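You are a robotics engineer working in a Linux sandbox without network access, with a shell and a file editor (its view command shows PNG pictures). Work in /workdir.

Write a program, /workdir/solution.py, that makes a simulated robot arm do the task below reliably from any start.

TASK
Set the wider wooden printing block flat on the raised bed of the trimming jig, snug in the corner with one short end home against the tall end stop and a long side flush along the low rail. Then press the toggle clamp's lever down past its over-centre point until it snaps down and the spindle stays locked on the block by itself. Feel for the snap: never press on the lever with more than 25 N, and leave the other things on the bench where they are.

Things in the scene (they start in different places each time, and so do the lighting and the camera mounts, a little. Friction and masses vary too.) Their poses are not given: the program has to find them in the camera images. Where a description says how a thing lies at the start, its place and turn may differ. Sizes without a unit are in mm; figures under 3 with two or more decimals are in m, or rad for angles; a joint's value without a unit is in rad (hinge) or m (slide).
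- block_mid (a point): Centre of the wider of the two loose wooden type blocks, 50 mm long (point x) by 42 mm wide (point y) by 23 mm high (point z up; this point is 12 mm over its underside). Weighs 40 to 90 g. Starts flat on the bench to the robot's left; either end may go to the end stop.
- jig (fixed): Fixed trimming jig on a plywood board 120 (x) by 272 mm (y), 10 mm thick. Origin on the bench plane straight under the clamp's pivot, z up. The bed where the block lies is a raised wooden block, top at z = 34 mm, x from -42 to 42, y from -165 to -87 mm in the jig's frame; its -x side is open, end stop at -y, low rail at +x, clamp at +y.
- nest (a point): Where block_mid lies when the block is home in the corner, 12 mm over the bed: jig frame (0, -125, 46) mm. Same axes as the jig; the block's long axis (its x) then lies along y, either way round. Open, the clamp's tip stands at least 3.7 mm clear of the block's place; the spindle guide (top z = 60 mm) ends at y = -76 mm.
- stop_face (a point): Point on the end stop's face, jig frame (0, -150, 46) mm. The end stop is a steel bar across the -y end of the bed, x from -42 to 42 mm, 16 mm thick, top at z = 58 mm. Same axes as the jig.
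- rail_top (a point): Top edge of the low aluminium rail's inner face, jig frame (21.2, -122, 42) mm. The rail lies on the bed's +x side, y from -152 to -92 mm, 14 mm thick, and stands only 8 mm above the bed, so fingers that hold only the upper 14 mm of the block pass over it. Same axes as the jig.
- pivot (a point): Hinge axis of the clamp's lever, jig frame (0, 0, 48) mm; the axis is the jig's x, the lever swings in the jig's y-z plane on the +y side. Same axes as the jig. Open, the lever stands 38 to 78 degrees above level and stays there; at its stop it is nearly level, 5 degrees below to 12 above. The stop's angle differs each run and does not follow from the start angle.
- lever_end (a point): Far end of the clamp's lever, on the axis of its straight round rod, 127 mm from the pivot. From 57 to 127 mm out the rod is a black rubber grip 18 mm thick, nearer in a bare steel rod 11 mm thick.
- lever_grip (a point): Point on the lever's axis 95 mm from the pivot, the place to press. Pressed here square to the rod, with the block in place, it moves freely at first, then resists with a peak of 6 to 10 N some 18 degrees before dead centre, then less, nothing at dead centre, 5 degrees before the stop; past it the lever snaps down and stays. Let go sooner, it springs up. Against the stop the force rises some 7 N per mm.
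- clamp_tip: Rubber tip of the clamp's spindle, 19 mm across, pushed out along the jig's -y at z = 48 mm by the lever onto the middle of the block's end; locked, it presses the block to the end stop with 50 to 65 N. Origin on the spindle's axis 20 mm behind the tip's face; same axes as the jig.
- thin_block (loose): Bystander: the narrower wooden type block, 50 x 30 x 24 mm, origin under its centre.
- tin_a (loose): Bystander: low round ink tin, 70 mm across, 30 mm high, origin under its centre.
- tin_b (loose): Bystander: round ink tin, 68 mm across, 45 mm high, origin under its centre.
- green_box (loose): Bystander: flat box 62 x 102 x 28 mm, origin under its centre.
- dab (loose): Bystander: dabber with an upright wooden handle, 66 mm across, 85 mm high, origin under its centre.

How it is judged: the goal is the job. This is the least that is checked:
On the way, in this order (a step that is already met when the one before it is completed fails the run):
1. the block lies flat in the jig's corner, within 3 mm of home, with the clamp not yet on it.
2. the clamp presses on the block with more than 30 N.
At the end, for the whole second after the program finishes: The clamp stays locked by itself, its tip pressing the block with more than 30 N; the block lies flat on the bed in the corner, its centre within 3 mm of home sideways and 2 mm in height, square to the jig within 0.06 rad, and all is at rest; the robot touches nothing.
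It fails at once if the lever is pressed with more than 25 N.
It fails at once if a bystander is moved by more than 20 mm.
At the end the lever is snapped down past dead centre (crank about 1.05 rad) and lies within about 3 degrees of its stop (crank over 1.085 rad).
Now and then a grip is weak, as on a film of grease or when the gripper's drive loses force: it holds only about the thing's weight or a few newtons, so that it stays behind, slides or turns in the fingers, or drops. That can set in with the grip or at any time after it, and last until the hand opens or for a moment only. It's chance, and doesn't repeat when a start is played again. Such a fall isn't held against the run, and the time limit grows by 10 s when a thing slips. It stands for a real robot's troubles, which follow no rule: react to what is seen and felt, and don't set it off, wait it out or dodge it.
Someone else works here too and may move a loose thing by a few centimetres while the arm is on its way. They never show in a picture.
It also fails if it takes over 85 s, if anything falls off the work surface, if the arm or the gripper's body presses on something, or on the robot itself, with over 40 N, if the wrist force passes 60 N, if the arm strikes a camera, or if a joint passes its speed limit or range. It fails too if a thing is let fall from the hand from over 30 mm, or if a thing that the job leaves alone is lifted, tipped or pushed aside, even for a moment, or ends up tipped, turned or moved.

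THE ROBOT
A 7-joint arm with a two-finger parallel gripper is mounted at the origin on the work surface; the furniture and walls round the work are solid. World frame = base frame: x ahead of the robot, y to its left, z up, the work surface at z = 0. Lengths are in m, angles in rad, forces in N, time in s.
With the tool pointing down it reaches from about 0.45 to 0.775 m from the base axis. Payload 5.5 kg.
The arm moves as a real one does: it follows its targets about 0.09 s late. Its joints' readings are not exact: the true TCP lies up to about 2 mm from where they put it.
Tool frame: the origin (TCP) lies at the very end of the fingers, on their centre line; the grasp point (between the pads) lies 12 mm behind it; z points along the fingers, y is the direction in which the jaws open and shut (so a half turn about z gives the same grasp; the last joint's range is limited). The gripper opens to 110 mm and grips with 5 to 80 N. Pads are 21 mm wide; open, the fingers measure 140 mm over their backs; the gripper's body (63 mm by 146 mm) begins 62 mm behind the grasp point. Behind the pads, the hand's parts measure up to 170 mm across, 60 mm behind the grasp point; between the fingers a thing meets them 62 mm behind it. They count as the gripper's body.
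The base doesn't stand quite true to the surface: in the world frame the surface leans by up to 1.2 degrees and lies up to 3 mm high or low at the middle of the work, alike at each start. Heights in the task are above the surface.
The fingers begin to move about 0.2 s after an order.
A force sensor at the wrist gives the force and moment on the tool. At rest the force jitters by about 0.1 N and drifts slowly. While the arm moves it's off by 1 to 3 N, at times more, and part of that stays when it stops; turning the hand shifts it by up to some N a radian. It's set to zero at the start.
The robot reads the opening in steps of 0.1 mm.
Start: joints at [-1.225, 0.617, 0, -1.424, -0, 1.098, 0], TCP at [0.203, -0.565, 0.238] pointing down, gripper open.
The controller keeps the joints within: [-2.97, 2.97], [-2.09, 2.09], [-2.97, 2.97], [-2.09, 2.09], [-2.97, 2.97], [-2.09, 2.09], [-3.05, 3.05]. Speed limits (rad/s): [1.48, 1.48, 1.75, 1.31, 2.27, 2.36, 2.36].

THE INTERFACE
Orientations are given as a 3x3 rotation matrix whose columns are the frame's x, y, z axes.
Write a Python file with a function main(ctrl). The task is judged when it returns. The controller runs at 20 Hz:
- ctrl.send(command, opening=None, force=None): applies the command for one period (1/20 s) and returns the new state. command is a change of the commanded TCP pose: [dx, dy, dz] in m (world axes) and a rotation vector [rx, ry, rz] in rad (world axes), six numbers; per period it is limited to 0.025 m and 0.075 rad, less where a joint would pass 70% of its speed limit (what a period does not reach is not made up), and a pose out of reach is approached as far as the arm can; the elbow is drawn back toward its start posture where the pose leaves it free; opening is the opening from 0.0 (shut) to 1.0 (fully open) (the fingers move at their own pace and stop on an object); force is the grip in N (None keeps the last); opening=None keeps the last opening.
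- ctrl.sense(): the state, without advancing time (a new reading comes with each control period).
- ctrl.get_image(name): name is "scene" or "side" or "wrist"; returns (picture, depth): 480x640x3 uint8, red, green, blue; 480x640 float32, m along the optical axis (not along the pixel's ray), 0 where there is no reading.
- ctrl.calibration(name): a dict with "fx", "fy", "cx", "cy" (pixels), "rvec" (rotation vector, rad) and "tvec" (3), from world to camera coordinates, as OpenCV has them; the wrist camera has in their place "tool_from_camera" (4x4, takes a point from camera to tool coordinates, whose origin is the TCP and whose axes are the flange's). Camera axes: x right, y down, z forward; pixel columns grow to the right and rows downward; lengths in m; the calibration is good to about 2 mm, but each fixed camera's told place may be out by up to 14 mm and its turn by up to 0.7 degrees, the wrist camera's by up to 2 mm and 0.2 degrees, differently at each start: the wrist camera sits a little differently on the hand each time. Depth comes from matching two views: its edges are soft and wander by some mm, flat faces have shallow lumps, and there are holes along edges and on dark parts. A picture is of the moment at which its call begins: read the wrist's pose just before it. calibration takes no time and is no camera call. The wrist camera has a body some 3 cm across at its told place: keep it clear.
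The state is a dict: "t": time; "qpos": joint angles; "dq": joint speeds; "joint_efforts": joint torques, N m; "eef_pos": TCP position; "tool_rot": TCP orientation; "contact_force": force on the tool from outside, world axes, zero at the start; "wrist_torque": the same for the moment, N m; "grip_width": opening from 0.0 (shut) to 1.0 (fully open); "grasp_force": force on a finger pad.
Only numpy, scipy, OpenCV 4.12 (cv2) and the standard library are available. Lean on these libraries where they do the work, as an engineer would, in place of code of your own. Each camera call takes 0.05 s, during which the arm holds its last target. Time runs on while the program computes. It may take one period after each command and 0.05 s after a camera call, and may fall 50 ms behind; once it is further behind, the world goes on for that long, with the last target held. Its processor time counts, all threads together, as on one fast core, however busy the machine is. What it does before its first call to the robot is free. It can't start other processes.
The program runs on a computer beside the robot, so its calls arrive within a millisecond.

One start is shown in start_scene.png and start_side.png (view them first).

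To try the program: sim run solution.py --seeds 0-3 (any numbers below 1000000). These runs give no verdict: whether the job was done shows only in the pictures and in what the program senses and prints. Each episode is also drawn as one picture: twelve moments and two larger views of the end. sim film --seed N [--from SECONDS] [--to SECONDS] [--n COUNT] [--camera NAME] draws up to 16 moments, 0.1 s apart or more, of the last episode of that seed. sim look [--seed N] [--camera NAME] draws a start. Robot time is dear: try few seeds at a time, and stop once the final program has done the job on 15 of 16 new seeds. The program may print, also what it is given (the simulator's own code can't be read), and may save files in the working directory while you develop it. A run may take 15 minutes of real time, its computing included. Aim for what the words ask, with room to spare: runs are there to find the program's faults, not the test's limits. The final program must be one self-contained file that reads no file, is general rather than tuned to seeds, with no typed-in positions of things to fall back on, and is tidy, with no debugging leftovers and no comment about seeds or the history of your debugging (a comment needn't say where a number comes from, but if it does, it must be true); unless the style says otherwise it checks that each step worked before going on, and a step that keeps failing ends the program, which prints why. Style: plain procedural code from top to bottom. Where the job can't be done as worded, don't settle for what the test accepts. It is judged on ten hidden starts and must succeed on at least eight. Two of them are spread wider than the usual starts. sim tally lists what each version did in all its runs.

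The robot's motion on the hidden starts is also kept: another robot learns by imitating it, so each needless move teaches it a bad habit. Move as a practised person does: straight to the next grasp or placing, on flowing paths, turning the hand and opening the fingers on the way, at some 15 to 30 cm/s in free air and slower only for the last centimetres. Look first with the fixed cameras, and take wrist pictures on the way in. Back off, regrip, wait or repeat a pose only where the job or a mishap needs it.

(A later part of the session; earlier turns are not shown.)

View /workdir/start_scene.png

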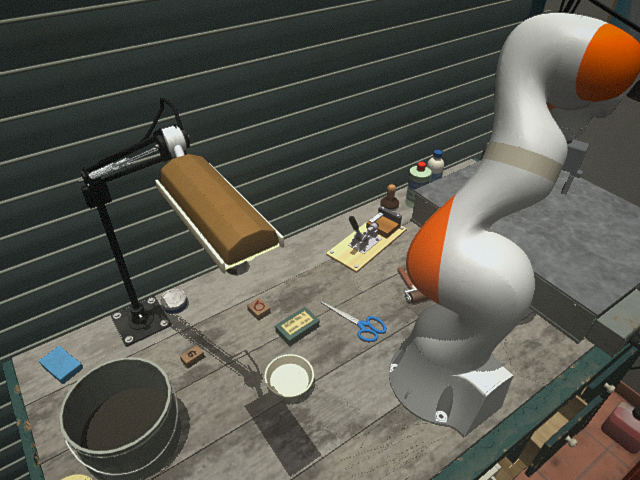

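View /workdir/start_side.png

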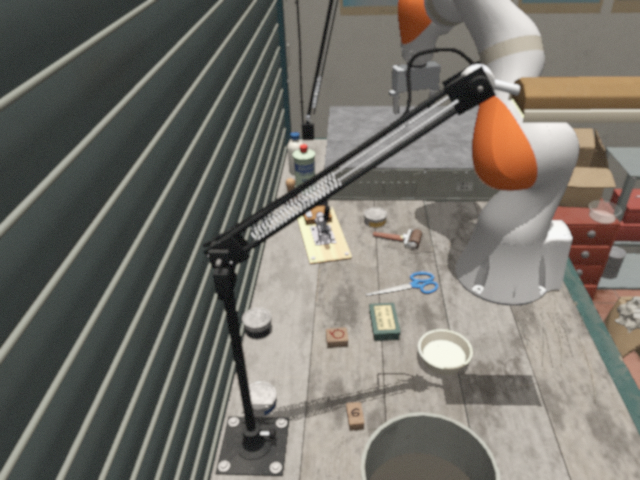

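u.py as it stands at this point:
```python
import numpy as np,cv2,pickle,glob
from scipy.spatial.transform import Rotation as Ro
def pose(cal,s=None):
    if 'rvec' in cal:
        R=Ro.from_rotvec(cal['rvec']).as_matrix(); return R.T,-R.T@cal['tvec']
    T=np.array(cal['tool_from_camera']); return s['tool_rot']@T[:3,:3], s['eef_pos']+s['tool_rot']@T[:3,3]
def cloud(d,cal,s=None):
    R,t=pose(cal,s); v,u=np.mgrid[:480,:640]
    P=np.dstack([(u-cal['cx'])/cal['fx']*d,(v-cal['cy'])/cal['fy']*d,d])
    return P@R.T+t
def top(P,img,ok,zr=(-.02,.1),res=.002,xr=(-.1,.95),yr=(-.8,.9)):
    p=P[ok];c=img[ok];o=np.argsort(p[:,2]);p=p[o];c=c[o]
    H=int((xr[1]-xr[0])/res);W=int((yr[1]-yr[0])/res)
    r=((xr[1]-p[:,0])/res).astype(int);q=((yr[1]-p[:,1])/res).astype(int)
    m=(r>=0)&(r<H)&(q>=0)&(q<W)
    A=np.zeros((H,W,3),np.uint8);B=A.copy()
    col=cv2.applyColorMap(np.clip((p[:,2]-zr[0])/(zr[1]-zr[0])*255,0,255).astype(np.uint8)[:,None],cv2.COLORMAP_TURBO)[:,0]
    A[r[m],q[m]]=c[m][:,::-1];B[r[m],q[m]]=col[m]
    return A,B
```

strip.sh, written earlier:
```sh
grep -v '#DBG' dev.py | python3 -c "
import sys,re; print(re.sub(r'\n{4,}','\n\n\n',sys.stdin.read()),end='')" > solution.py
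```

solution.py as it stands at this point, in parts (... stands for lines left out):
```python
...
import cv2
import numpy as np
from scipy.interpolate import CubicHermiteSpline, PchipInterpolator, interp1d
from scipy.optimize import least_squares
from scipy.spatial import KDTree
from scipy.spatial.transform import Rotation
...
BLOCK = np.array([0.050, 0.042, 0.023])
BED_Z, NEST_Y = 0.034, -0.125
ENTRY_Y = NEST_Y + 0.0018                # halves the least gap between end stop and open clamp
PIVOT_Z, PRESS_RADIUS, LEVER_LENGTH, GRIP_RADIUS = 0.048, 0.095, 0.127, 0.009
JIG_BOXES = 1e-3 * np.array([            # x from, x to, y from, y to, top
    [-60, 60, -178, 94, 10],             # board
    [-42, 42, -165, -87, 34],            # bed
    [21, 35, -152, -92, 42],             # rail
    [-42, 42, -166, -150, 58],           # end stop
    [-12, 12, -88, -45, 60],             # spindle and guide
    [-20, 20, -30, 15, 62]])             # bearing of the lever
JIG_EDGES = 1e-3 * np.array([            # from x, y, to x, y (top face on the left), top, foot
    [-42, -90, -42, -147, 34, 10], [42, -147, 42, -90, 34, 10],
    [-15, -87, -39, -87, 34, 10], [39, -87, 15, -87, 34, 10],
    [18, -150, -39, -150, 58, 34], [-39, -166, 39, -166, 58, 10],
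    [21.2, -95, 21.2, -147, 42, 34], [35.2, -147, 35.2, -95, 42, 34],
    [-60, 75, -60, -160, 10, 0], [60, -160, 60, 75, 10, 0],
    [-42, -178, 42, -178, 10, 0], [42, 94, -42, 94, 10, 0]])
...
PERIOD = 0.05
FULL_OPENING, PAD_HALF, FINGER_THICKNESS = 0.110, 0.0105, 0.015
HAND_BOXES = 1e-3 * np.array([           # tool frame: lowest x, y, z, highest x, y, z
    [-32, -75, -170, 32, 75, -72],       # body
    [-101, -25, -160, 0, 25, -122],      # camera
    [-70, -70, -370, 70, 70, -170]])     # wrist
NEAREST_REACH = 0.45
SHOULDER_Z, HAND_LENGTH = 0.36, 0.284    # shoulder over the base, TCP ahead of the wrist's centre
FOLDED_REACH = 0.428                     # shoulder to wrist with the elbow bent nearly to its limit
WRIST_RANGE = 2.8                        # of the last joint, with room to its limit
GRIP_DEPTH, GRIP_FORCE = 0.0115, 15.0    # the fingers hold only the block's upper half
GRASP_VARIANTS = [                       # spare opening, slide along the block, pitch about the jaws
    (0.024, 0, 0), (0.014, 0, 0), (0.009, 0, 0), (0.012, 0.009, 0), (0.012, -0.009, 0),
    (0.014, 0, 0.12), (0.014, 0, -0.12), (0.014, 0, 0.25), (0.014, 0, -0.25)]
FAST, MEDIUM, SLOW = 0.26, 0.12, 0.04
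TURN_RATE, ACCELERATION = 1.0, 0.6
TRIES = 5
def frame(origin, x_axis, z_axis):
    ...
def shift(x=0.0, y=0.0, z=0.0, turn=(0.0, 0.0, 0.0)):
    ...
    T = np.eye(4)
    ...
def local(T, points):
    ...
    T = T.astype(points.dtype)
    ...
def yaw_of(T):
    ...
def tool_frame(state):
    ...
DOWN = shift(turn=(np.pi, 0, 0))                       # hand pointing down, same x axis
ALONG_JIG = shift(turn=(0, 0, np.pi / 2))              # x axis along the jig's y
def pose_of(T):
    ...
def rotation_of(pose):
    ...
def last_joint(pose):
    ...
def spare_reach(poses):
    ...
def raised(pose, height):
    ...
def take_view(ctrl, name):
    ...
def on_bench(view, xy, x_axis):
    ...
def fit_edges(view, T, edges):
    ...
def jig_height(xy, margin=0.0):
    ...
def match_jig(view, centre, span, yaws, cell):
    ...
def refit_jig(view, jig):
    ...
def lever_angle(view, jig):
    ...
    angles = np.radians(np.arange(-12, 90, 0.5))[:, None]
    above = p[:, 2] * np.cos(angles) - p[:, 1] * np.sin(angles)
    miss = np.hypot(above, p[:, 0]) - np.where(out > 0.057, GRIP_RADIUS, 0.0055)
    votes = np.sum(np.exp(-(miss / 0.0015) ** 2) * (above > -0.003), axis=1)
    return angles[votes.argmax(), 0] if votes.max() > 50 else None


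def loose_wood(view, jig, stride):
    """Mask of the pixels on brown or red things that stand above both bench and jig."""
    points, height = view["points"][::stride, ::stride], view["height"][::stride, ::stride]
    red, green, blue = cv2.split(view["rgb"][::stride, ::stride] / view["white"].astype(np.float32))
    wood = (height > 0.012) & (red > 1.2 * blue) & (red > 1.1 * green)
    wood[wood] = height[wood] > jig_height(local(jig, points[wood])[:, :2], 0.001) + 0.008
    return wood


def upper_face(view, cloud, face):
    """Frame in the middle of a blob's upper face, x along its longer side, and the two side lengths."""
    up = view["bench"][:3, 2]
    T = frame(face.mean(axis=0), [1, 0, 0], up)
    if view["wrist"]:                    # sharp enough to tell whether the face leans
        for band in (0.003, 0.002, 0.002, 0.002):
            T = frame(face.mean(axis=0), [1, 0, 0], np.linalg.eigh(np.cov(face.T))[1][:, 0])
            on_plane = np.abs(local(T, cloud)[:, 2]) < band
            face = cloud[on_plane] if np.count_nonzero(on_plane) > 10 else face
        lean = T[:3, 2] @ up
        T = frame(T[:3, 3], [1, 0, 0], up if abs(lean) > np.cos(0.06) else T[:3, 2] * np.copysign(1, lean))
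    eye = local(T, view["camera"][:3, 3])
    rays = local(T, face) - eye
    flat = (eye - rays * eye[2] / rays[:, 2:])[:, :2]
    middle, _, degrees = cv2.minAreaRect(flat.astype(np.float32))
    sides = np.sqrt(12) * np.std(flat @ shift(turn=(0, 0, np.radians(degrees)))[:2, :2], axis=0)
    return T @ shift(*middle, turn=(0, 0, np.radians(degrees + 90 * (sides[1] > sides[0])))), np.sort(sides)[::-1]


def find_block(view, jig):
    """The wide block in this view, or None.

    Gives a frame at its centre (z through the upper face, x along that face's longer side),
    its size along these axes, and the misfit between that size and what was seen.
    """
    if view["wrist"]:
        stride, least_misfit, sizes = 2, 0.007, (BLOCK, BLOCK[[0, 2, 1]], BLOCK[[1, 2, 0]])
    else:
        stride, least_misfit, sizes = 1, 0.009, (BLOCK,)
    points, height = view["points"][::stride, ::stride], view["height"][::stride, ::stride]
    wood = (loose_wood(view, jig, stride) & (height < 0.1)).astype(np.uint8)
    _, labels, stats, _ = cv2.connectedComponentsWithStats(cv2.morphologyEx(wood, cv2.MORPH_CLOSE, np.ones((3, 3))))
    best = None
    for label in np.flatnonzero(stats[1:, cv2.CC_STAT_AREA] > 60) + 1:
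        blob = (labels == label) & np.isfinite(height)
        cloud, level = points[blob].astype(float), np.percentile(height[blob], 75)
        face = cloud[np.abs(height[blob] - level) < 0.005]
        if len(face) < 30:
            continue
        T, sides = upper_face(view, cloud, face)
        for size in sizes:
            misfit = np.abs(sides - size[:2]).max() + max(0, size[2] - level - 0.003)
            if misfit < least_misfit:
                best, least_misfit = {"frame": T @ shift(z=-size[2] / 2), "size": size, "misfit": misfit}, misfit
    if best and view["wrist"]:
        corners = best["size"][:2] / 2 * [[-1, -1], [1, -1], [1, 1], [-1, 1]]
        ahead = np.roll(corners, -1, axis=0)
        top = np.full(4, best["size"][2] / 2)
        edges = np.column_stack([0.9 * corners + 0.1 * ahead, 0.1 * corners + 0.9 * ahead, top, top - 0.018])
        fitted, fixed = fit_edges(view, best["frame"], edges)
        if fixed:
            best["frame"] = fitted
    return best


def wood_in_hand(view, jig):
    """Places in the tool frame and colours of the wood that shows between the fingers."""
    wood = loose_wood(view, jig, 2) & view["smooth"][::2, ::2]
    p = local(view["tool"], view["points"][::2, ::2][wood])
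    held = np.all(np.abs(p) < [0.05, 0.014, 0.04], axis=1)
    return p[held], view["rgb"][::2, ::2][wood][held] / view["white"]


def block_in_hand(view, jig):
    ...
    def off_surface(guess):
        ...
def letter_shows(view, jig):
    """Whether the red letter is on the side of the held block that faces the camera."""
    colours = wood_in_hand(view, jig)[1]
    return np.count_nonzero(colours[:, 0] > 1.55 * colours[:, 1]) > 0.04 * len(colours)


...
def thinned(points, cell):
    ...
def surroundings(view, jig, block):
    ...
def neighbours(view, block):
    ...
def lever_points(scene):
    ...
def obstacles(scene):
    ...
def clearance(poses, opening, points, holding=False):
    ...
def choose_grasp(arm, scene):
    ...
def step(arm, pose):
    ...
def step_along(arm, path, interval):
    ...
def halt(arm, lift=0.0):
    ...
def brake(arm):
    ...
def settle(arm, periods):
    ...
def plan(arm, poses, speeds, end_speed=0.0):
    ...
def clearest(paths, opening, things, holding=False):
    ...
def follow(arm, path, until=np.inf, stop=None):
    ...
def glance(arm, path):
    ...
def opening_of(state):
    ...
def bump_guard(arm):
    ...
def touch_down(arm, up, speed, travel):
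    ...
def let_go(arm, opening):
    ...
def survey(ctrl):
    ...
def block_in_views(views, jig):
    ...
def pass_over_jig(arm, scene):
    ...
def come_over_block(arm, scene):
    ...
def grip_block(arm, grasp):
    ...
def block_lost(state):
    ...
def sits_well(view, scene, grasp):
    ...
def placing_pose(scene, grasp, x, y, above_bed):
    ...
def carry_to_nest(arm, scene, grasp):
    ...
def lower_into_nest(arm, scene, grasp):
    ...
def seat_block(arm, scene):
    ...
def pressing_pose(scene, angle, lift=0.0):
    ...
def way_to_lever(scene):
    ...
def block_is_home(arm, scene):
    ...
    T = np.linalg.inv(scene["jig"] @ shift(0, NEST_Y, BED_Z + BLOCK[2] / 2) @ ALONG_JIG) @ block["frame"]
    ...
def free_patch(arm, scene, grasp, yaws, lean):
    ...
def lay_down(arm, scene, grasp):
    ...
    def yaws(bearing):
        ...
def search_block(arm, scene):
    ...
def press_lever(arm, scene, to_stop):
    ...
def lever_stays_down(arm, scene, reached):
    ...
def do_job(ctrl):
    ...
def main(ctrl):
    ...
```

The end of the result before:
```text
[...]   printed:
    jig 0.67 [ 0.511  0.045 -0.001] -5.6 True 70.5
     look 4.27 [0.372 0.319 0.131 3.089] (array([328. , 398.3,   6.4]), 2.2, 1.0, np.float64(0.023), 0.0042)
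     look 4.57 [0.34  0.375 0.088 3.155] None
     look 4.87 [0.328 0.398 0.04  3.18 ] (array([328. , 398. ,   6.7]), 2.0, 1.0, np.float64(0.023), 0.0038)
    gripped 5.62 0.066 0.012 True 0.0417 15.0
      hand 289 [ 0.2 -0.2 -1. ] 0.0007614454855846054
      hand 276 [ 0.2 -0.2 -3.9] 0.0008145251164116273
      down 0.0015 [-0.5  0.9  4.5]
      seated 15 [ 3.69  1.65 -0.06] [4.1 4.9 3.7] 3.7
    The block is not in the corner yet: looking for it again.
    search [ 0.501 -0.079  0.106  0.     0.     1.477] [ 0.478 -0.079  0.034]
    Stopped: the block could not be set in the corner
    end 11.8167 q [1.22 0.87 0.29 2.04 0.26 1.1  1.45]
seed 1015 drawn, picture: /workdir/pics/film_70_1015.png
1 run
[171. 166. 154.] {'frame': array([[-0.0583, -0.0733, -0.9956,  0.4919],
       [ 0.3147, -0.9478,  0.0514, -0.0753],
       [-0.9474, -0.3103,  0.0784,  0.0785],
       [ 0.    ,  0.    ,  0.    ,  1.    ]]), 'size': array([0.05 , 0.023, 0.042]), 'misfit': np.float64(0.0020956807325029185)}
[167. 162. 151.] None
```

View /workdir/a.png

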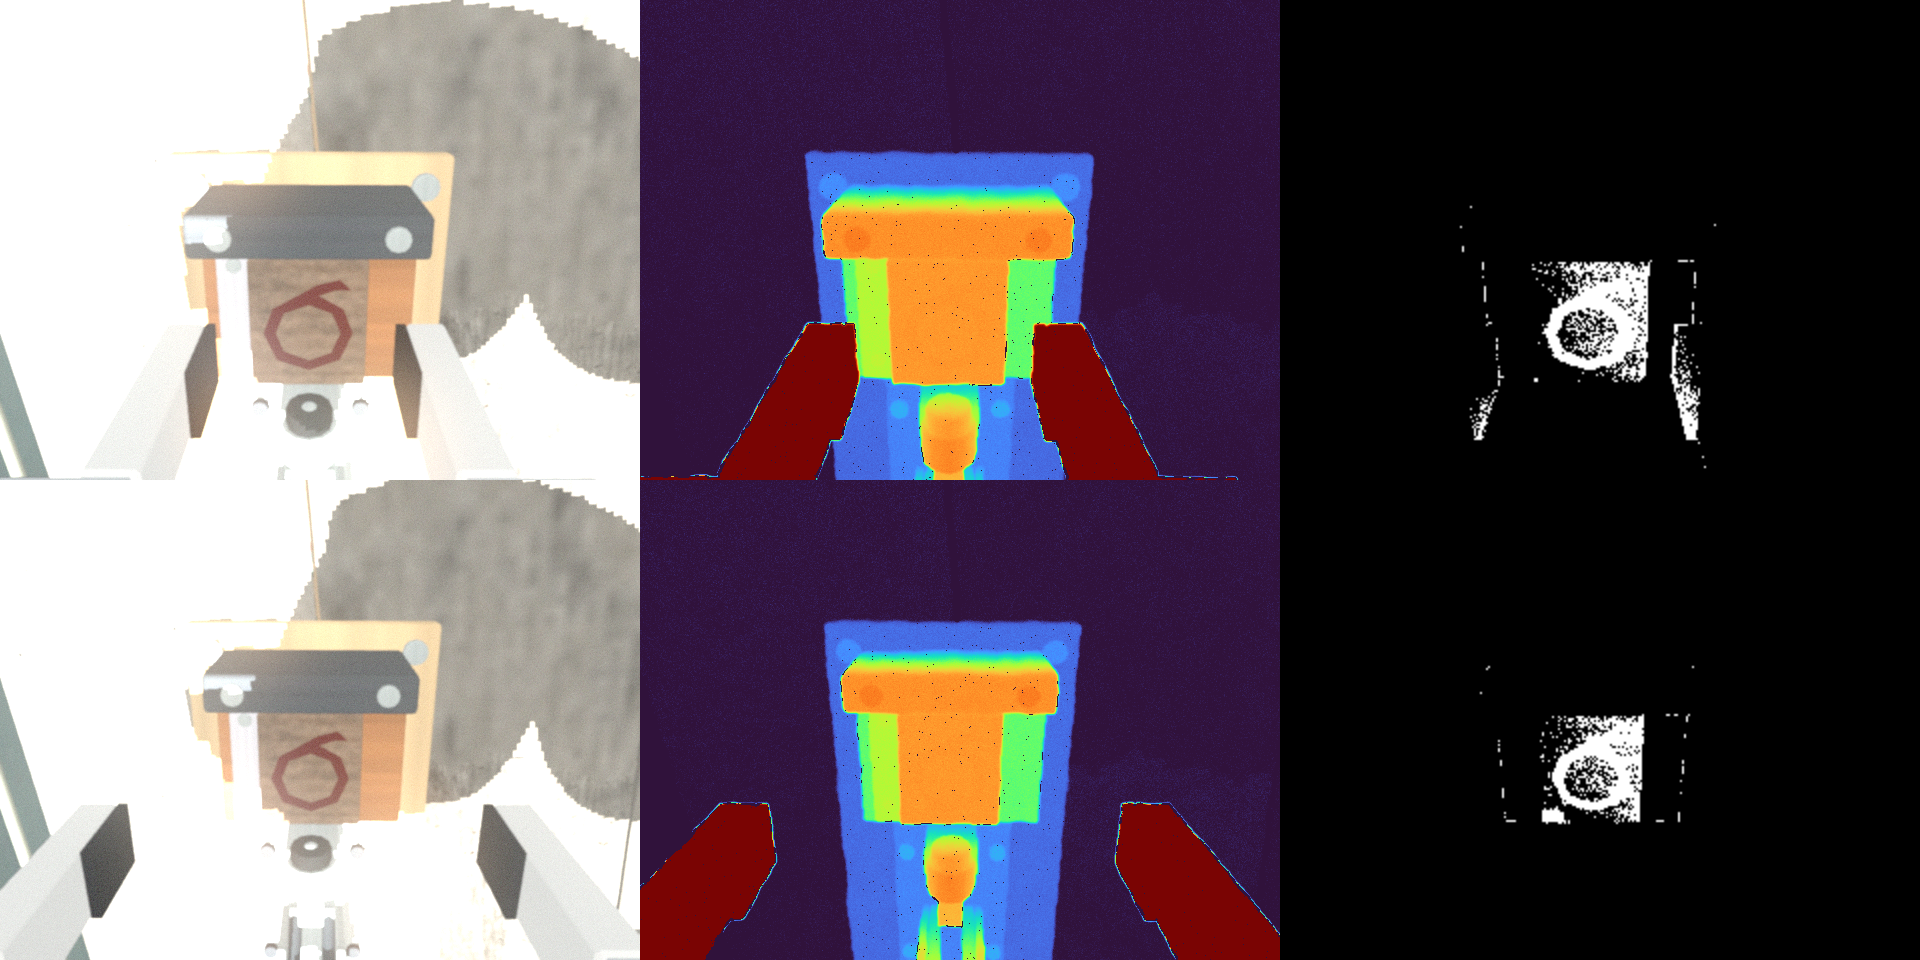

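```bash
cd /workdir; cp d/run* d/glare.pkl; python3 - <<'E'
s=open('dev.py').read()
def rep(a,b):
    global s
    assert s.count(a)==1,(a,s.count(a)); s=s.replace(a,b)
def span(a,b,new):
    global s
    i=s.index(a);j=s.index(b,i);s=s[:i]+new+s[j:]
span('def loose_wood','def upper_face','''def loose_things(view, jig, stride):
    """Two masks: the pixels that stand above both bench and jig, and those of them that are brown or red.

    Glare can wash most of the colour out of the wood, so a faint tint is enough.
    """
    points, height = view["points"][::stride, ::stride], view["height"][::stride, ::stride]
    loose = (height > 0.012) & (height < 0.3) & view["smooth"][::stride, ::stride]
    loose[loose] = height[loose] > jig_height(local(jig, points[loose])[:, :2], 0.001) + 0.008
    colours = cv2.blur(view["rgb"], (2 * stride - 1,) * 2)[::stride, ::stride]
    red, green, blue = cv2.split(colours / view["white"].astype(np.float32))
    return loose, loose & (red > 1.08 * blue) & (red > 1.05 * green)


def blobs(mask):
    """Row and column indices of each patch in the mask that is big enough to be the block."""
    mask = cv2.morphologyEx(mask.astype(np.uint8), cv2.MORPH_CLOSE, np.ones((3, 3)))
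    _, labels, stats, _ = cv2.connectedComponentsWithStats(mask)
    for label, (left, top, width, rows, area) in enumerate(stats):
        if label and area > 60 and max(width, rows) < 150:
            row, column = np.nonzero(labels[top:top + rows, left:left + width] == label)
            yield row + top, column + left


''')
span('    wood = (loose_wood(view','        if len(face) < 30:','''    loose, wood = loose_things(view, jig, stride)
    loose &= height < 0.1
    loose[loose] = local(view["tool"], points[loose])[:, 2] > 0.005        # not the hand itself
    best = None
    for blob in (*blobs(loose), *blobs(loose & wood)):                     # colour parts things that touch
        if np.mean(wood[blob]) < 0.5:
            continue
        cloud, heights = points[blob][loose[blob]].astype(float), height[blob][loose[blob]]
        level = np.percentile(heights, 75)
        face = cloud[np.abs(heights - level) < 0.005]
''')
rep("            if misfit < least_misfit:","            if misfit < least_misfit and T[2, 2] > 0.7:")
rep('''loose_wood(view, jig, 2) & view["smooth"][::2, ::2]''','''loose_things(view, jig, 2)[1]''')
rep("> 1.55 * colours","> 1.4 * colours")
open('dev.py','w').write(s)
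E
sh strip.sh; cat > t8.py <<'E'
from u import *
from solution import *
import solution as S,time
np.set_printoptions(precision=4,suppress=True,linewidth=150)
class C:
    def __init__(s,st,o):s.st=st;s.o=o
    def sense(s):return s.st
    def get_image(s,n):return s.o[n][0]
    def calibration(s,n):return s.o[n][1]
sh=lambda b:b and (b['frame'][:3,3].round(4).tolist(),int(np.degrees(yaw_of(b['frame']))%180),float(b['size'][2]),round(float(b['misfit'])*1e3,1))
for f in sorted(glob.glob('d/st*')):
    o=pickle.load(open(f,'rb'));c=C(o['s'],o);t=time.time();sc=survey(c);t=time.time()-t
    print(round(t,2),[sh(find_block(take_view(c,n),sc['jig'])) for n in('scene','side')])
L,V=pickle.load(open('d/glare.pkl','rb'));jig=L[0][0]['jig']
for s,v in V:
    t=time.time();b=find_block(v,jig);t=time.time()-t;h=block_in_hand(v,jig)
    print(round(t,3),sh(b),b and local(jig,b['frame'][:3,3]),None if h is None else (h[:3,3],letter_shows(v,jig)))
for s,v in V[-2:]:
    p=local(jig,v['points']);m=(abs(p[...,0])<.018)&(abs(p[...,1]+.125)<.022)&(abs(p[...,2]-.057)<.003);c=cv2.blur(v['rgb'],(3,3))[m]/v['white']
    print(np.percentile(c[:,0]/c[:,2],[2,10,50]),np.percentile(c[:,0]/c[:,1],[2,10,50,96]))
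log,pics=pickle.load(open('d/ex.pkl','rb'));J=frame([.5311,-.0879,.0021],[1,-.2465,0],[.0082,.0167,1])
for s,im,cal in pics:print(sh(find_block(take_view(C(s,{'wrist':(im,cal)}),'wrist'),J)))
E
python3 t8.py
```

```text
0.12 [([0.4574, 0.2576, 0.0081], 166, 0.023, 4.8), ([0.4589, 0.2583, 0.0163], 164, 0.023, 5.9)]
0.12 [([0.4997, 0.3175, -0.0054], 147, 0.023, 3.6), ([0.5225, 0.3198, -0.0069], 144, 0.023, 1.9)]
0.12 [([0.3604, 0.3449, -0.0023], 0, 0.023, 3.9), ([0.3526, 0.3443, 0.005], 170, 0.023, 5.9)]
0.11 [([0.4437, 0.3569, 0.0033], 9, 0.023, 5.0), ([0.4523, 0.3682, -0.0102], 2, 0.023, 5.7)]
0.11 [([0.5212, 0.3549, 0.0055], 155, 0.023, 2.7), ([0.5319, 0.3504, -0.0085], 151, 0.023, 3.0)]
0.12 [([0.5074, 0.2881, 0.0058], 32, 0.023, 2.6), ([0.5057, 0.2909, 0.0037], 32, 0.023, 7.2)]
0.12 [([0.4446, 0.4623, 0.0082], 9, 0.023, 2.3), ([0.4394, 0.4665, 0.0054], 3, 0.023, 3.0)]
0.11 [([0.5056, 0.2796, 0.0076], 175, 0.023, 4.8), ([0.5211, 0.2857, -0.0169], 1, 0.023, 4.9)]
0.12 [([0.4985, 0.3412, 0.011], 11, 0.023, 2.5), ([0.4818, 0.3352, 0.0105], 12, 0.023, 2.8)]
0.12 [([0.3592, 0.3137, -0.0024], 4, 0.023, 7.7), ([0.3773, 0.317, 0.0054], 179, 0.023, 4.3)]
0.13 [([0.5162, 0.1618, 0.0062], 155, 0.023, 6.1), ([0.5174, 0.179, 0.0106], 155, 0.023, 7.0)]
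0.16 [([0.5094, 0.2552, 0.0099], 2, 0.023, 2.4), ([0.5103, 0.2671, 0.0002], 5, 0.023, 5.5)]
0.12 [([0.4076, 0.4026, 0.0091], 153, 0.023, 3.5), ([0.4084, 0.4055, 0.01], 154, 0.023, 2.9)]
0.12 [([0.3352, 0.3848, 0.0037], 155, 0.023, 6.2), ([0.3637, 0.3863, 0.0084], 151, 0.023, 1.3)]
0.14 [([0.5266, 0.2119, 0.0041], 163, 0.023, 7.5), ([0.5403, 0.1943, 0.0017], 165, 0.023, 3.9)]
0.12 [([0.4762, 0.1704, 0.002], 156, 0.023, 5.0), ([0.483, 0.1854, 0.0045], 152, 0.023, 3.5)]
0.011 None None None
0.017 ([0.328, 0.3983, 0.0064], 2, 0.023, 4.6) [-0.2139  0.3347  0.0114] None
0.018 ([0.3279, 0.3978, 0.0066], 1, 0.023, 1.5) [-0.214   0.3342  0.0116] None
0.018 ([0.328, 0.398, 0.0067], 2, 0.023, 2.2) [-0.214   0.3344  0.0117] (array([0.0007, 0.    , 0.0478]), np.True_)
0.011 None None (array([ 0.0002,  0.    , -0.0002]), np.True_)
0.007 None None (array([ 0.0001,  0.    , -0.0002]), np.True_)
0.015 ([0.499, -0.079, 0.0479], 84, 0.023, 2.1) [ 0.0005 -0.1253  0.0461] (array([0.0018, 0.    , 0.0307]), np.True_)
0.014 ([0.4991, -0.0792, 0.0478], 84, 0.023, 2.4) [ 0.0005 -0.1255  0.046 ] None
[1.137  1.1546 1.2138] [1.0881 1.0988 1.1261 1.5532]
[1.1532 1.1688 1.2142] [1.093  1.1023 1.1247 1.5067]
None
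None
None
None
None
None
None
([0.4593, 0.3598, 0.0066], 8, 0.023, 2.6)
([0.4586, 0.3601, 0.0067], 8, 0.023, 2.6)
([0.4588, 0.3596, 0.0067], 8, 0.023, 2.8)
None
None
None
None
```

```bash
cd /workdir; python3 - <<'E'
s=open('dev.py').read()
a='''        cloud, heights = points[blob][loose[blob]].astype(float), height[blob][loose[blob]]
'''
assert a in s
s=s.replace(a,'''        read = np.isfinite(height[blob])
        cloud, heights = points[blob][read].astype(float), height[blob][read]
''')
open('dev.py','w').write(s)
E
sh strip.sh; python3 t8.py | head -24; sed 's/^            if misfit < least_misfit and/            if size is BLOCK and 0.008 < misfit < 0.0125: print("near miss", T[:2,3].round(2), sides.round(4))\n&/' solution.py > s2.py; sed 's/from solution/from s2/' t8.py > t9.py; python3 t9.py | grep near | sort -u
```

```text
0.12 [([0.4575, 0.2576, 0.0081], 166, 0.023, 4.8), ([0.4589, 0.2583, 0.0163], 164, 0.023, 5.9)]
0.12 [([0.4997, 0.3175, -0.0054], 147, 0.023, 3.6), ([0.5225, 0.3198, -0.0069], 144, 0.023, 1.9)]
0.11 [([0.3605, 0.3449, -0.0023], 0, 0.023, 3.5), ([0.3526, 0.3443, 0.005], 170, 0.023, 6.0)]
0.12 [([0.4437, 0.3569, 0.0033], 9, 0.023, 5.0), ([0.4525, 0.368, -0.0102], 2, 0.023, 5.3)]
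0.11 [([0.5212, 0.3549, 0.0055], 155, 0.023, 2.5), ([0.223, -0.1423, 0.0074], 109, 0.023, 2.9)]
0.11 [([0.5065, 0.2876, 0.0058], 32, 0.023, 2.5), ([0.5056, 0.291, 0.0037], 33, 0.023, 7.0)]
0.12 [([0.4446, 0.4623, 0.0082], 9, 0.023, 2.1), ([0.4394, 0.4665, 0.0054], 3, 0.023, 3.0)]
0.12 [([0.5056, 0.2796, 0.0076], 175, 0.023, 4.8), ([0.5213, 0.2857, -0.0169], 1, 0.023, 4.4)]
0.13 [([0.4986, 0.3411, 0.011], 12, 0.023, 2.2), ([0.4818, 0.3352, 0.0105], 12, 0.023, 2.8)]
0.12 [([0.3591, 0.3131, -0.0024], 0, 0.023, 6.9), ([0.3773, 0.317, 0.0054], 179, 0.023, 4.3)]
0.12 [([0.5162, 0.1618, 0.0062], 155, 0.023, 5.6), ([0.5174, 0.179, 0.0106], 155, 0.023, 6.8)]
0.12 [([0.5094, 0.2552, 0.0099], 2, 0.023, 2.4), ([0.5103, 0.2671, 0.0002], 5, 0.023, 5.5)]
0.12 [([0.4076, 0.4026, 0.0091], 153, 0.023, 3.0), ([0.4084, 0.4055, 0.0099], 154, 0.023, 2.8)]
0.12 [([0.3352, 0.3847, 0.0037], 155, 0.023, 6.0), ([0.3649, 0.3857, 0.0084], 144, 0.023, 1.2)]
0.12 [([0.5266, 0.2119, 0.0041], 163, 0.023, 7.5), ([0.5403, 0.1943, 0.0017], 165, 0.023, 3.7)]
0.12 [([0.4763, 0.1704, 0.002], 156, 0.023, 4.6), ([0.4824, 0.1854, 0.0045], 153, 0.023, 3.4)]
0.012 None None None
0.017 ([0.328, 0.3983, 0.0064], 2, 0.023, 4.6) [-0.2139  0.3347  0.0114] None
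0.018 ([0.3279, 0.3978, 0.0066], 1, 0.023, 1.6) [-0.214   0.3342  0.0116] None
0.018 ([0.328, 0.398, 0.0067], 2, 0.023, 2.2) [-0.214   0.3344  0.0117] (array([0.0007, 0.    , 0.0478]), np.True_)
0.011 None None (array([ 0.0002,  0.    , -0.0002]), np.True_)
0.007 None None (array([ 0.0001,  0.    , -0.0002]), np.True_)
0.015 ([0.499, -0.079, 0.0479], 84, 0.023, 2.0) [ 0.0005 -0.1253  0.0461] (array([0.0018, 0.    , 0.0307]), np.True_)
0.013 ([0.4991, -0.0792, 0.0478], 84, 0.023, 2.3) [ 0.0005 -0.1255  0.046 ] None
near miss [ 0.22 -0.12] [0.0381 0.0358]
near miss [ 0.22 -0.13] [0.0585 0.0477]
near miss [ 0.22 -0.15] [0.0623 0.0435]
near miss [ 0.24 -0.16] [0.0615 0.0532]
near miss [ 0.43 -0.07] [0.0486 0.0331]
near miss [ 0.5  -0.01] [0.0397 0.0362]
near miss [0.29 0.18] [0.0511 0.0302]
near miss [0.38 0.43] [0.0452 0.0298]
near miss [0.39 0.48] [0.045  0.0298]
near miss [0.4  0.43] [0.044  0.0321]
near miss [0.42 0.48] [0.0448 0.0304]
near miss [0.56 0.34] [0.0446 0.0297]
```

```bash
cd /workdir; python3 - <<'E'
s=open('dev.py').read()
a='''            if misfit < least_misfit and T[2, 2] > 0.7:
'''
assert a in s
s=s.replace(a,'''            if not view["wrist"]:        # these rough views are trusted only for a block on the bench
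                misfit += 2 * max(0, level - size[2] - 0.003)
            if misfit < least_misfit and T[2, 2] > 0.7 and np.hypot(*T[:2, 3]) > NEAREST_REACH - 0.12:
''')
open('dev.py','w').write(s)
E
sh strip.sh; python3 t8.py | head -16; sed 's/^            if misfit < least_misfit and/            if size is BLOCK and 0.008 < misfit < 0.0125: print("near miss", T[:2,3].round(2), round(misfit,4))\n&/' solution.py > s2.py; python3 t9.py | grep near | sort -u; awk 'length>120' solution.py; sim run solution.py --seeds 1015 | grep -v drawn;  sim run solution.py --seeds 2000-2007 | grep -v drawn
```

```text
0.12 [([0.4575, 0.2576, 0.0081], 166, 0.023, 4.8), ([0.4589, 0.2583, 0.0163], 164, 0.023, 5.9)]
0.12 [([0.4997, 0.3175, -0.0054], 147, 0.023, 3.6), ([0.5225, 0.3198, -0.0069], 144, 0.023, 1.9)]
0.12 [([0.3605, 0.3449, -0.0023], 0, 0.023, 3.5), ([0.3526, 0.3443, 0.005], 170, 0.023, 6.0)]
0.12 [([0.4437, 0.3569, 0.0033], 9, 0.023, 5.0), ([0.4525, 0.368, -0.0102], 2, 0.023, 5.3)]
0.11 [([0.5212, 0.3549, 0.0055], 155, 0.023, 2.5), ([0.5319, 0.3504, -0.0085], 151, 0.023, 3.0)]
0.12 [([0.5065, 0.2876, 0.0058], 32, 0.023, 2.5), ([0.5056, 0.291, 0.0037], 33, 0.023, 7.0)]
0.12 [([0.4446, 0.4623, 0.0082], 9, 0.023, 2.1), ([0.4394, 0.4665, 0.0054], 3, 0.023, 3.0)]
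0.12 [([0.5056, 0.2796, 0.0076], 175, 0.023, 4.8), ([0.5213, 0.2857, -0.0169], 1, 0.023, 4.4)]
0.12 [([0.4986, 0.3411, 0.011], 12, 0.023, 2.2), ([0.4818, 0.3352, 0.0105], 12, 0.023, 2.8)]
0.12 [([0.3591, 0.3131, -0.0024], 0, 0.023, 6.9), ([0.3773, 0.317, 0.0054], 179, 0.023, 4.3)]
0.12 [([0.5162, 0.1618, 0.0062], 155, 0.023, 5.6), ([0.5174, 0.179, 0.0106], 155, 0.023, 6.8)]
0.13 [([0.5094, 0.2552, 0.0099], 2, 0.023, 2.4), ([0.5103, 0.2671, 0.0002], 5, 0.023, 5.5)]
0.12 [([0.4076, 0.4026, 0.0091], 153, 0.023, 3.0), ([0.4084, 0.4055, 0.0099], 154, 0.023, 2.8)]
0.12 [([0.3352, 0.3847, 0.0037], 155, 0.023, 6.0), ([0.3649, 0.3857, 0.0084], 144, 0.023, 1.2)]
0.12 [([0.5266, 0.2119, 0.0041], 163, 0.023, 7.5), ([0.5403, 0.1943, 0.0017], 165, 0.023, 3.7)]
0.12 [([0.4763, 0.1704, 0.002], 156, 0.023, 4.6), ([0.4824, 0.1854, 0.0045], 153, 0.023, 3.4)]
near miss [ 0.22 -0.13] 0.0099
near miss [ 0.24 -0.16] 0.0115
near miss [0.38 0.43] 0.0122
near miss [0.39 0.48] 0.0122
near miss [0.4  0.43] 0.0099
near miss [0.42 0.48] 0.0116
near miss [0.56 0.34] 0.0123
seed 1015: ran (16.77 s, 0.07 s of it while the program computed)
  peaks (forces smoothed over 0.04 s; joint_speed as a share of its limit): {'wrist_N': 17.37, 'joint_speed': 0.4}; upsets: ['block was moved 29 mm at 4.0 s']
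  printed:
    The block is in the corner and the clamp is locked.
1 run
seed 2000: ran (17.32 s, 0.07 s of it while the program computed)
  peaks (forces smoothed over 0.04 s; joint_speed as a share of its limit): {'wrist_N': 12.56, 'joint_speed': 0.4}; upsets: ['block was moved 18 mm at 3.5 s']
  printed:
    The block is in the corner and the clamp is locked.
seed 2001: ran (17.66 s, 0.11 s of it while the program computed)
  peaks (forces smoothed over 0.04 s; joint_speed as a share of its limit): {'wrist_N': 9.65, 'joint_speed': 0.47}
  printed:
    The block is in the corner and the clamp is locked.
seed 2002: ran (16.01 s, 0.11 s of it while the program computed)
  peaks (forces smoothed over 0.04 s; joint_speed as a share of its limit): {'wrist_N': 20.03, 'joint_speed': 0.39}
  printed:
    The block is in the corner and the clamp is locked.
seed 2003: ran (16.77 s, 0.12 s of it while the program computed)
  peaks (forces smoothed over 0.04 s; joint_speed as a share of its limit): {'wrist_N': 10.88, 'joint_speed': 0.37}
  printed:
    The block is in the corner and the clamp is locked.
seed 2004: ran (17.1 s, 0.2 s of it while the program computed)
  peaks (forces smoothed over 0.04 s; joint_speed as a share of its limit): {'wrist_N': 15.43, 'joint_speed': 0.41}; upsets: ['block was moved 35 mm at 3.0 s']
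  printed:
    The block is in the corner and the clamp is locked.
seed 2005: ran (17.3 s, 0.15 s of it while the program computed)
  peaks (forces smoothed over 0.04 s; joint_speed as a share of its limit): {'wrist_N': 13.81, 'joint_speed': 0.44}; upsets: ['block was moved 27 mm at 4.0 s']
  printed:
    The block is in the corner and the clamp is locked.
seed 2006: ran (18.32 s, 0.07 s of it while the program computed)
  peaks (forces smoothed over 0.04 s; joint_speed as a share of its limit): {'wrist_N': 11.7, 'joint_speed': 0.39}; upsets: ['block was moved 24 mm at 3.7 s']
  printed:
    The block is in the corner and the clamp is locked.
seed 2007: ran (18.07 s, 0.12 s of it while the program computed)
  peaks (forces smoothed over 0.04 s; joint_speed as a share of its limit): {'wrist_N': 9.44, 'joint_speed': 0.51}; upsets: ['block was moved 34 mm at 3.8 s']
  printed:
    The block is in the corner and the clamp is locked.
8 run
```

```bash
cd /workdir; sim run solution.py --seeds 2008-2015 | grep -v drawn; (cat solution.py wrap.txt; echo "LO,HI=0.3,3.0") > drop.py; sim run drop.py --seeds 40-43 | grep -v drawn; sim tally | tail -3; python3 -c "
import cv2,glob,numpy as np
F=sorted(glob.glob('pics/film_*_20[01][0-9].png'),key=lambda f:f[-8:]);print(len(F))
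I=[]
for f in F:
    im=cv2.imread(f);b=im[675:]
    I.append(np.hstack([cv2.resize(b[:,150:450],(200,300)),cv2.resize(b[130:310,800:980],(300,300),interpolation=cv2.INTER_CUBIC)]))
cv2.imwrite('a.png',np.vstack([np.hstack(I[i:i+4]) for i in range(0,16,4)]))"; sim film --seed 2010 --from 7.5 --to 15.5 --n 12 --camera wrist; cp $(ls -t pics/part*2010.png | head -1) b.png
```

View /workdir/a.png

View /workdir/b.png

```text
seed 2008: ran (18.25 s, 0.1 s of it while the program computed)
  peaks (forces smoothed over 0.04 s; joint_speed as a share of its limit): {'wrist_N': 16.64, 'joint_speed': 0.4}
  printed:
    The block is in the corner and the clamp is locked.
seed 2009: ran (16.97 s, 0.12 s of it while the program computed)
  peaks (forces smoothed over 0.04 s; joint_speed as a share of its limit): {'wrist_N': 16.78, 'joint_speed': 0.4}; upsets: ['block was moved 31 mm at 3.7 s']
  printed:
    The block is in the corner and the clamp is locked.
seed 2010: ran (16.87 s, 0.12 s of it while the program computed)
  peaks (forces smoothed over 0.04 s; joint_speed as a share of its limit): {'wrist_N': 15.12, 'joint_speed': 0.52}
  printed:
    The block is in the corner and the clamp is locked.
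seed 2011: ran (17.63 s, 0.13 s of it while the program computed)
  peaks (forces smoothed over 0.04 s; joint_speed as a share of its limit): {'wrist_N': 13.05, 'joint_speed': 0.43}; upsets: ['block was moved 30 mm at 3.8 s']
  printed:
    The block is in the corner and the clamp is locked.
seed 2012: ran (16.47 s, 0.07 s of it while the program computed)
  peaks (forces smoothed over 0.04 s; joint_speed as a share of its limit): {'wrist_N': 17.33, 'joint_speed': 0.39}
  printed:
    The block is in the corner and the clamp is locked.
seed 2013: ran (17.16 s, 0.06 s of it while the program computed)
  peaks (forces smoothed over 0.04 s; joint_speed as a share of its limit): {'wrist_N': 15.46, 'joint_speed': 0.36}; upsets: ['block was moved 24 mm at 3.8 s']
  printed:
    The block is in the corner and the clamp is locked.
seed 2014: ran (16.78 s, 0.08 s of it while the program computed)
  peaks (forces smoothed over 0.04 s; joint_speed as a share of its limit): {'wrist_N': 10.78, 'joint_speed': 0.45}; upsets: ['block was moved 28 mm at 3.9 s']
  printed:
    The block is in the corner and the clamp is locked.
seed 2015: ran (16.95 s, 0.1 s of it while the program computed)
  peaks (forces smoothed over 0.04 s; joint_speed as a share of its limit): {'wrist_N': 11.83, 'joint_speed': 0.41}; upsets: ['block was moved 31 mm at 3.4 s']
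  printed:
    The block is in the corner and the clamp is locked.
8 run
seed 40: ran (19.54 s, 0.14 s of it while the program computed)
  peaks (forces smoothed over 0.04 s; joint_speed as a share of its limit): {'wrist_N': 13.15, 'joint_speed': 0.39}
  printed:
    DROP 0.61 [0.432 0.238 0.077]
    The block is not in the corner yet: looking for it again.
    The block is in the corner and the clamp is locked.
seed 41: ran (19.67 s, 0.12 s of it while the program computed)
  peaks (forces smoothed over 0.04 s; joint_speed as a share of its limit): {'wrist_N': 10.92, 'joint_speed': 0.4}; upsets: ['block was moved 15 mm at 3.5 s']
  printed:
    DROP 0.52 [0.409 0.263 0.104]
    The block is not in the corner yet: looking for it again.
    The block is in the corner and the clamp is locked.
seed 42: ran (20.82 s, 0.07 s of it while the program computed)
  peaks (forces smoothed over 0.04 s; joint_speed as a share of its limit): {'wrist_N': 9.41, 'joint_speed': 0.41}
  printed:
    DROP 2.98 [ 0.527 -0.191  0.086]
    The block is not in the corner yet: looking for it again.
    The block is in the corner and the clamp is locked.
seed 43: ran (19.36 s, 0.11 s of it while the program computed)
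  peaks (forces smoothed over 0.04 s; joint_speed as a share of its limit): {'wrist_N': 13.42, 'joint_speed': 0.44}
  printed:
    DROP 0.39 [0.388 0.227 0.083]
    The block is not in the corner yet: looking for it again.
    The block is in the corner and the clamp is locked.
4 run
version 13, dbg.py: 1 runs, on seeds 1015; peak wrist force 11 N, highest fall 0 mm, largest shift of a thing to be left alone 0 mm
version 14, solution.py as it stands: 17 runs, on seeds 1015,2000-2015; peak wrist force 20 N, highest fall 0 mm, largest shift of a thing to be left alone 0 mm
version 15, drop.py: 4 runs, on seeds 40-43; peak wrist force 13 N, highest fall 77 mm, largest shift of a thing to be left alone 0 mm
16
picture: /workdir/pics/part_2_2010.png
```

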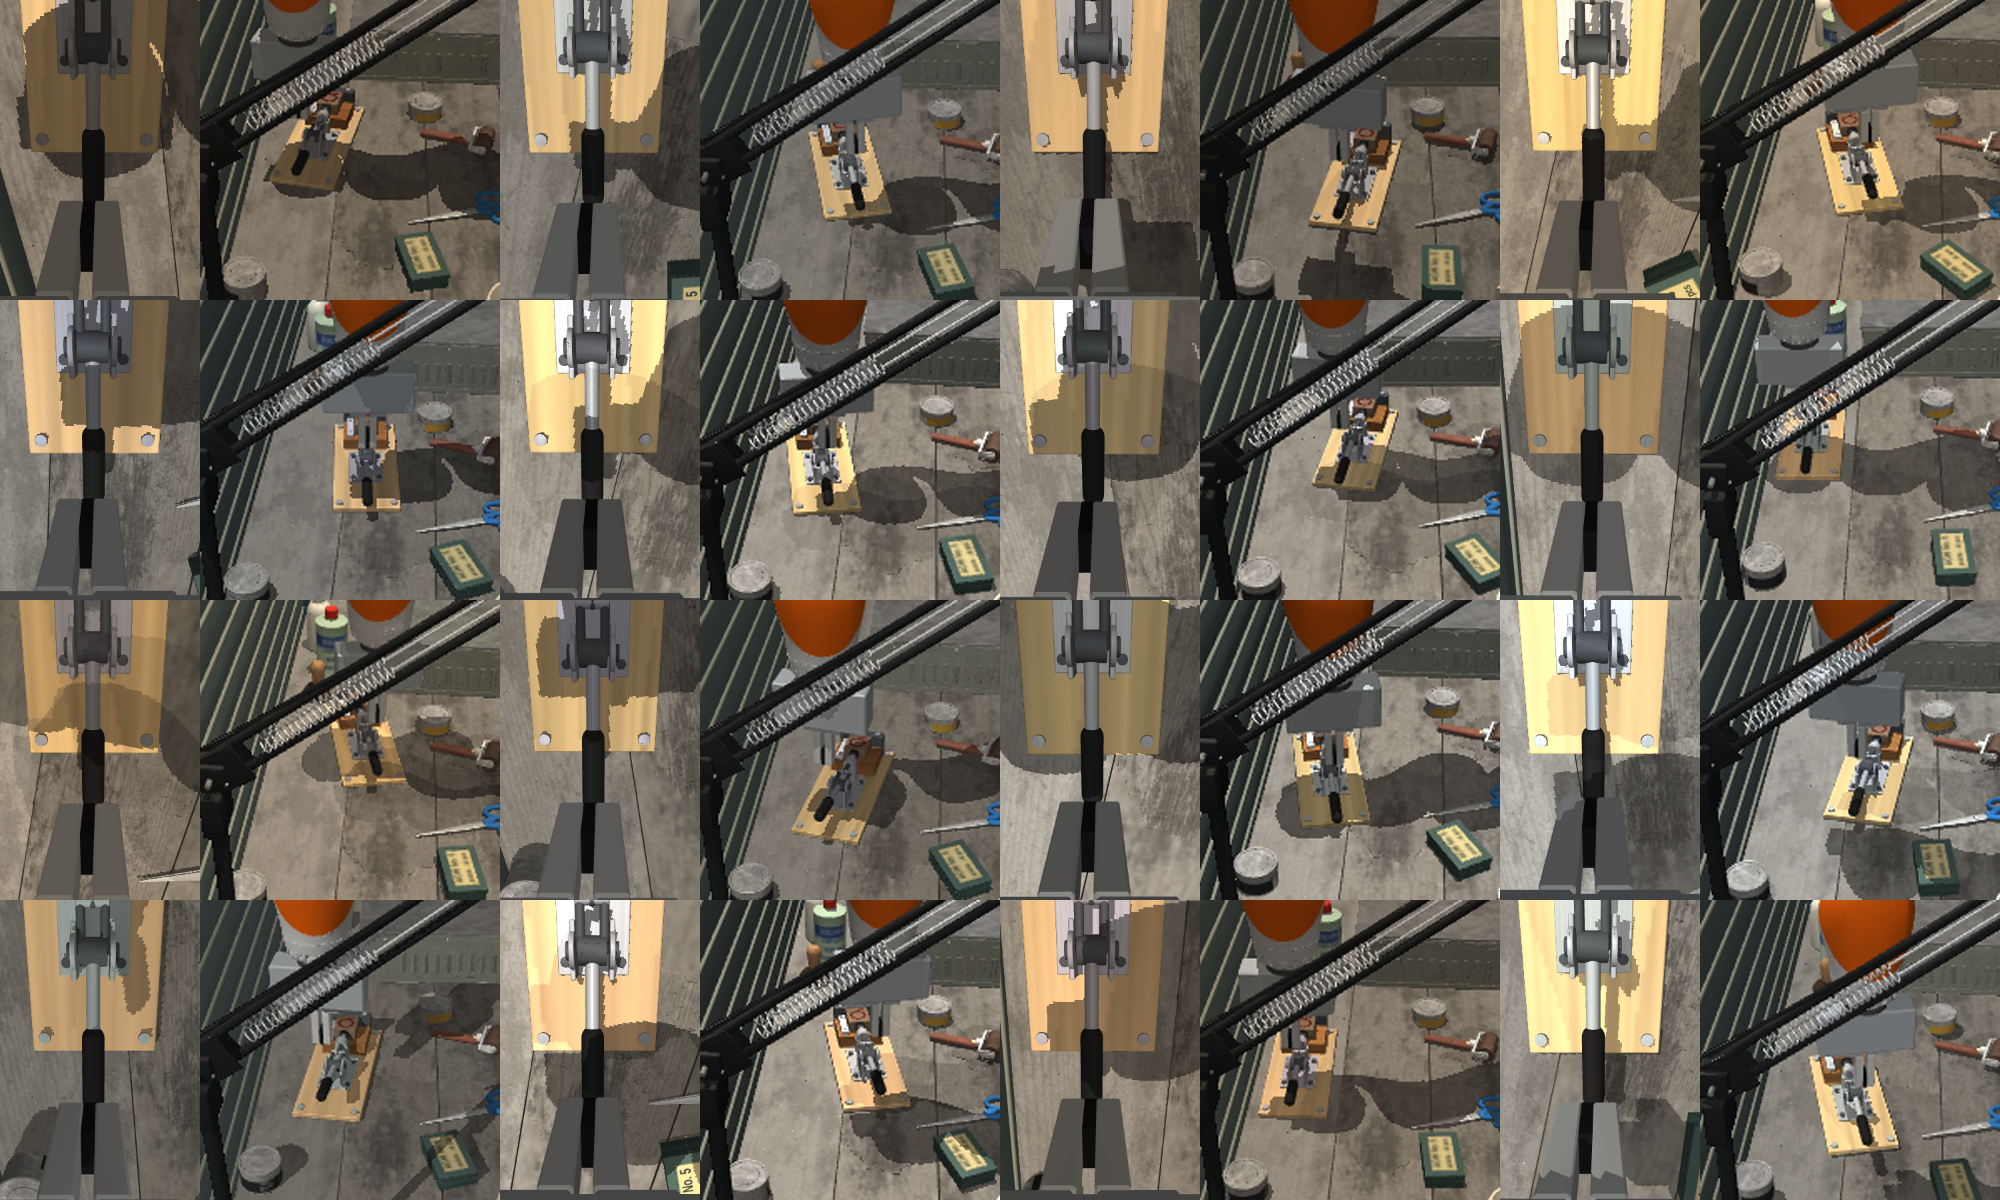

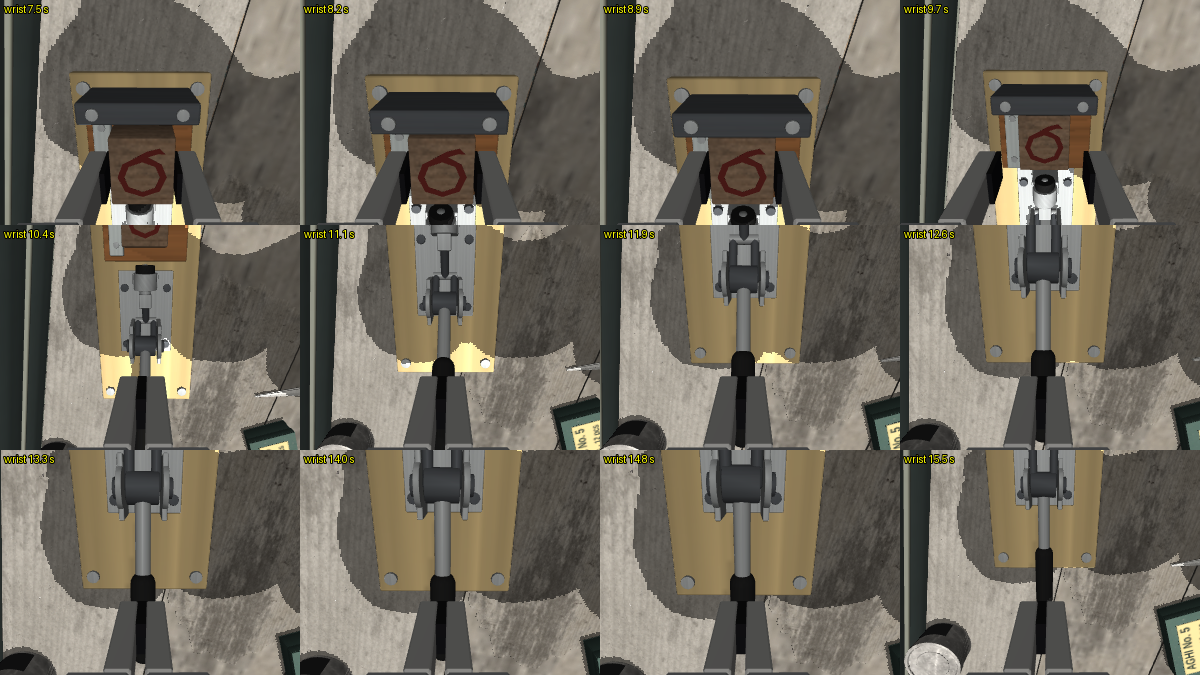

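```bash
cd /workdir; rm -rf d __pycache__ a.png b.png m.png p.out t?.py u.py v.py p1.py s2.py cap.py ex.py dev.py dbg.py drop.py early.py stand.py *.txt strip.sh; grep -n -i "print(\|seed\|DBG\|open(" solution.py; sim tally | grep "as it stands"; ls
```

```text
974:        print("The block is not in the corner yet: looking for it again.")
983:        print("The lever came up again.")
988:    print("The block is in the corner and the clamp is locked.")
995:        print("Stopped:", reason)
version 14, solution.py as it stands: 17 runs, on seeds 1015,2000-2015; peak wrist force 20 N, highest fall 0 mm, largest shift of a thing to be left alone 0 mm
pics
solution.py
start_scene.png
start_side.png
```

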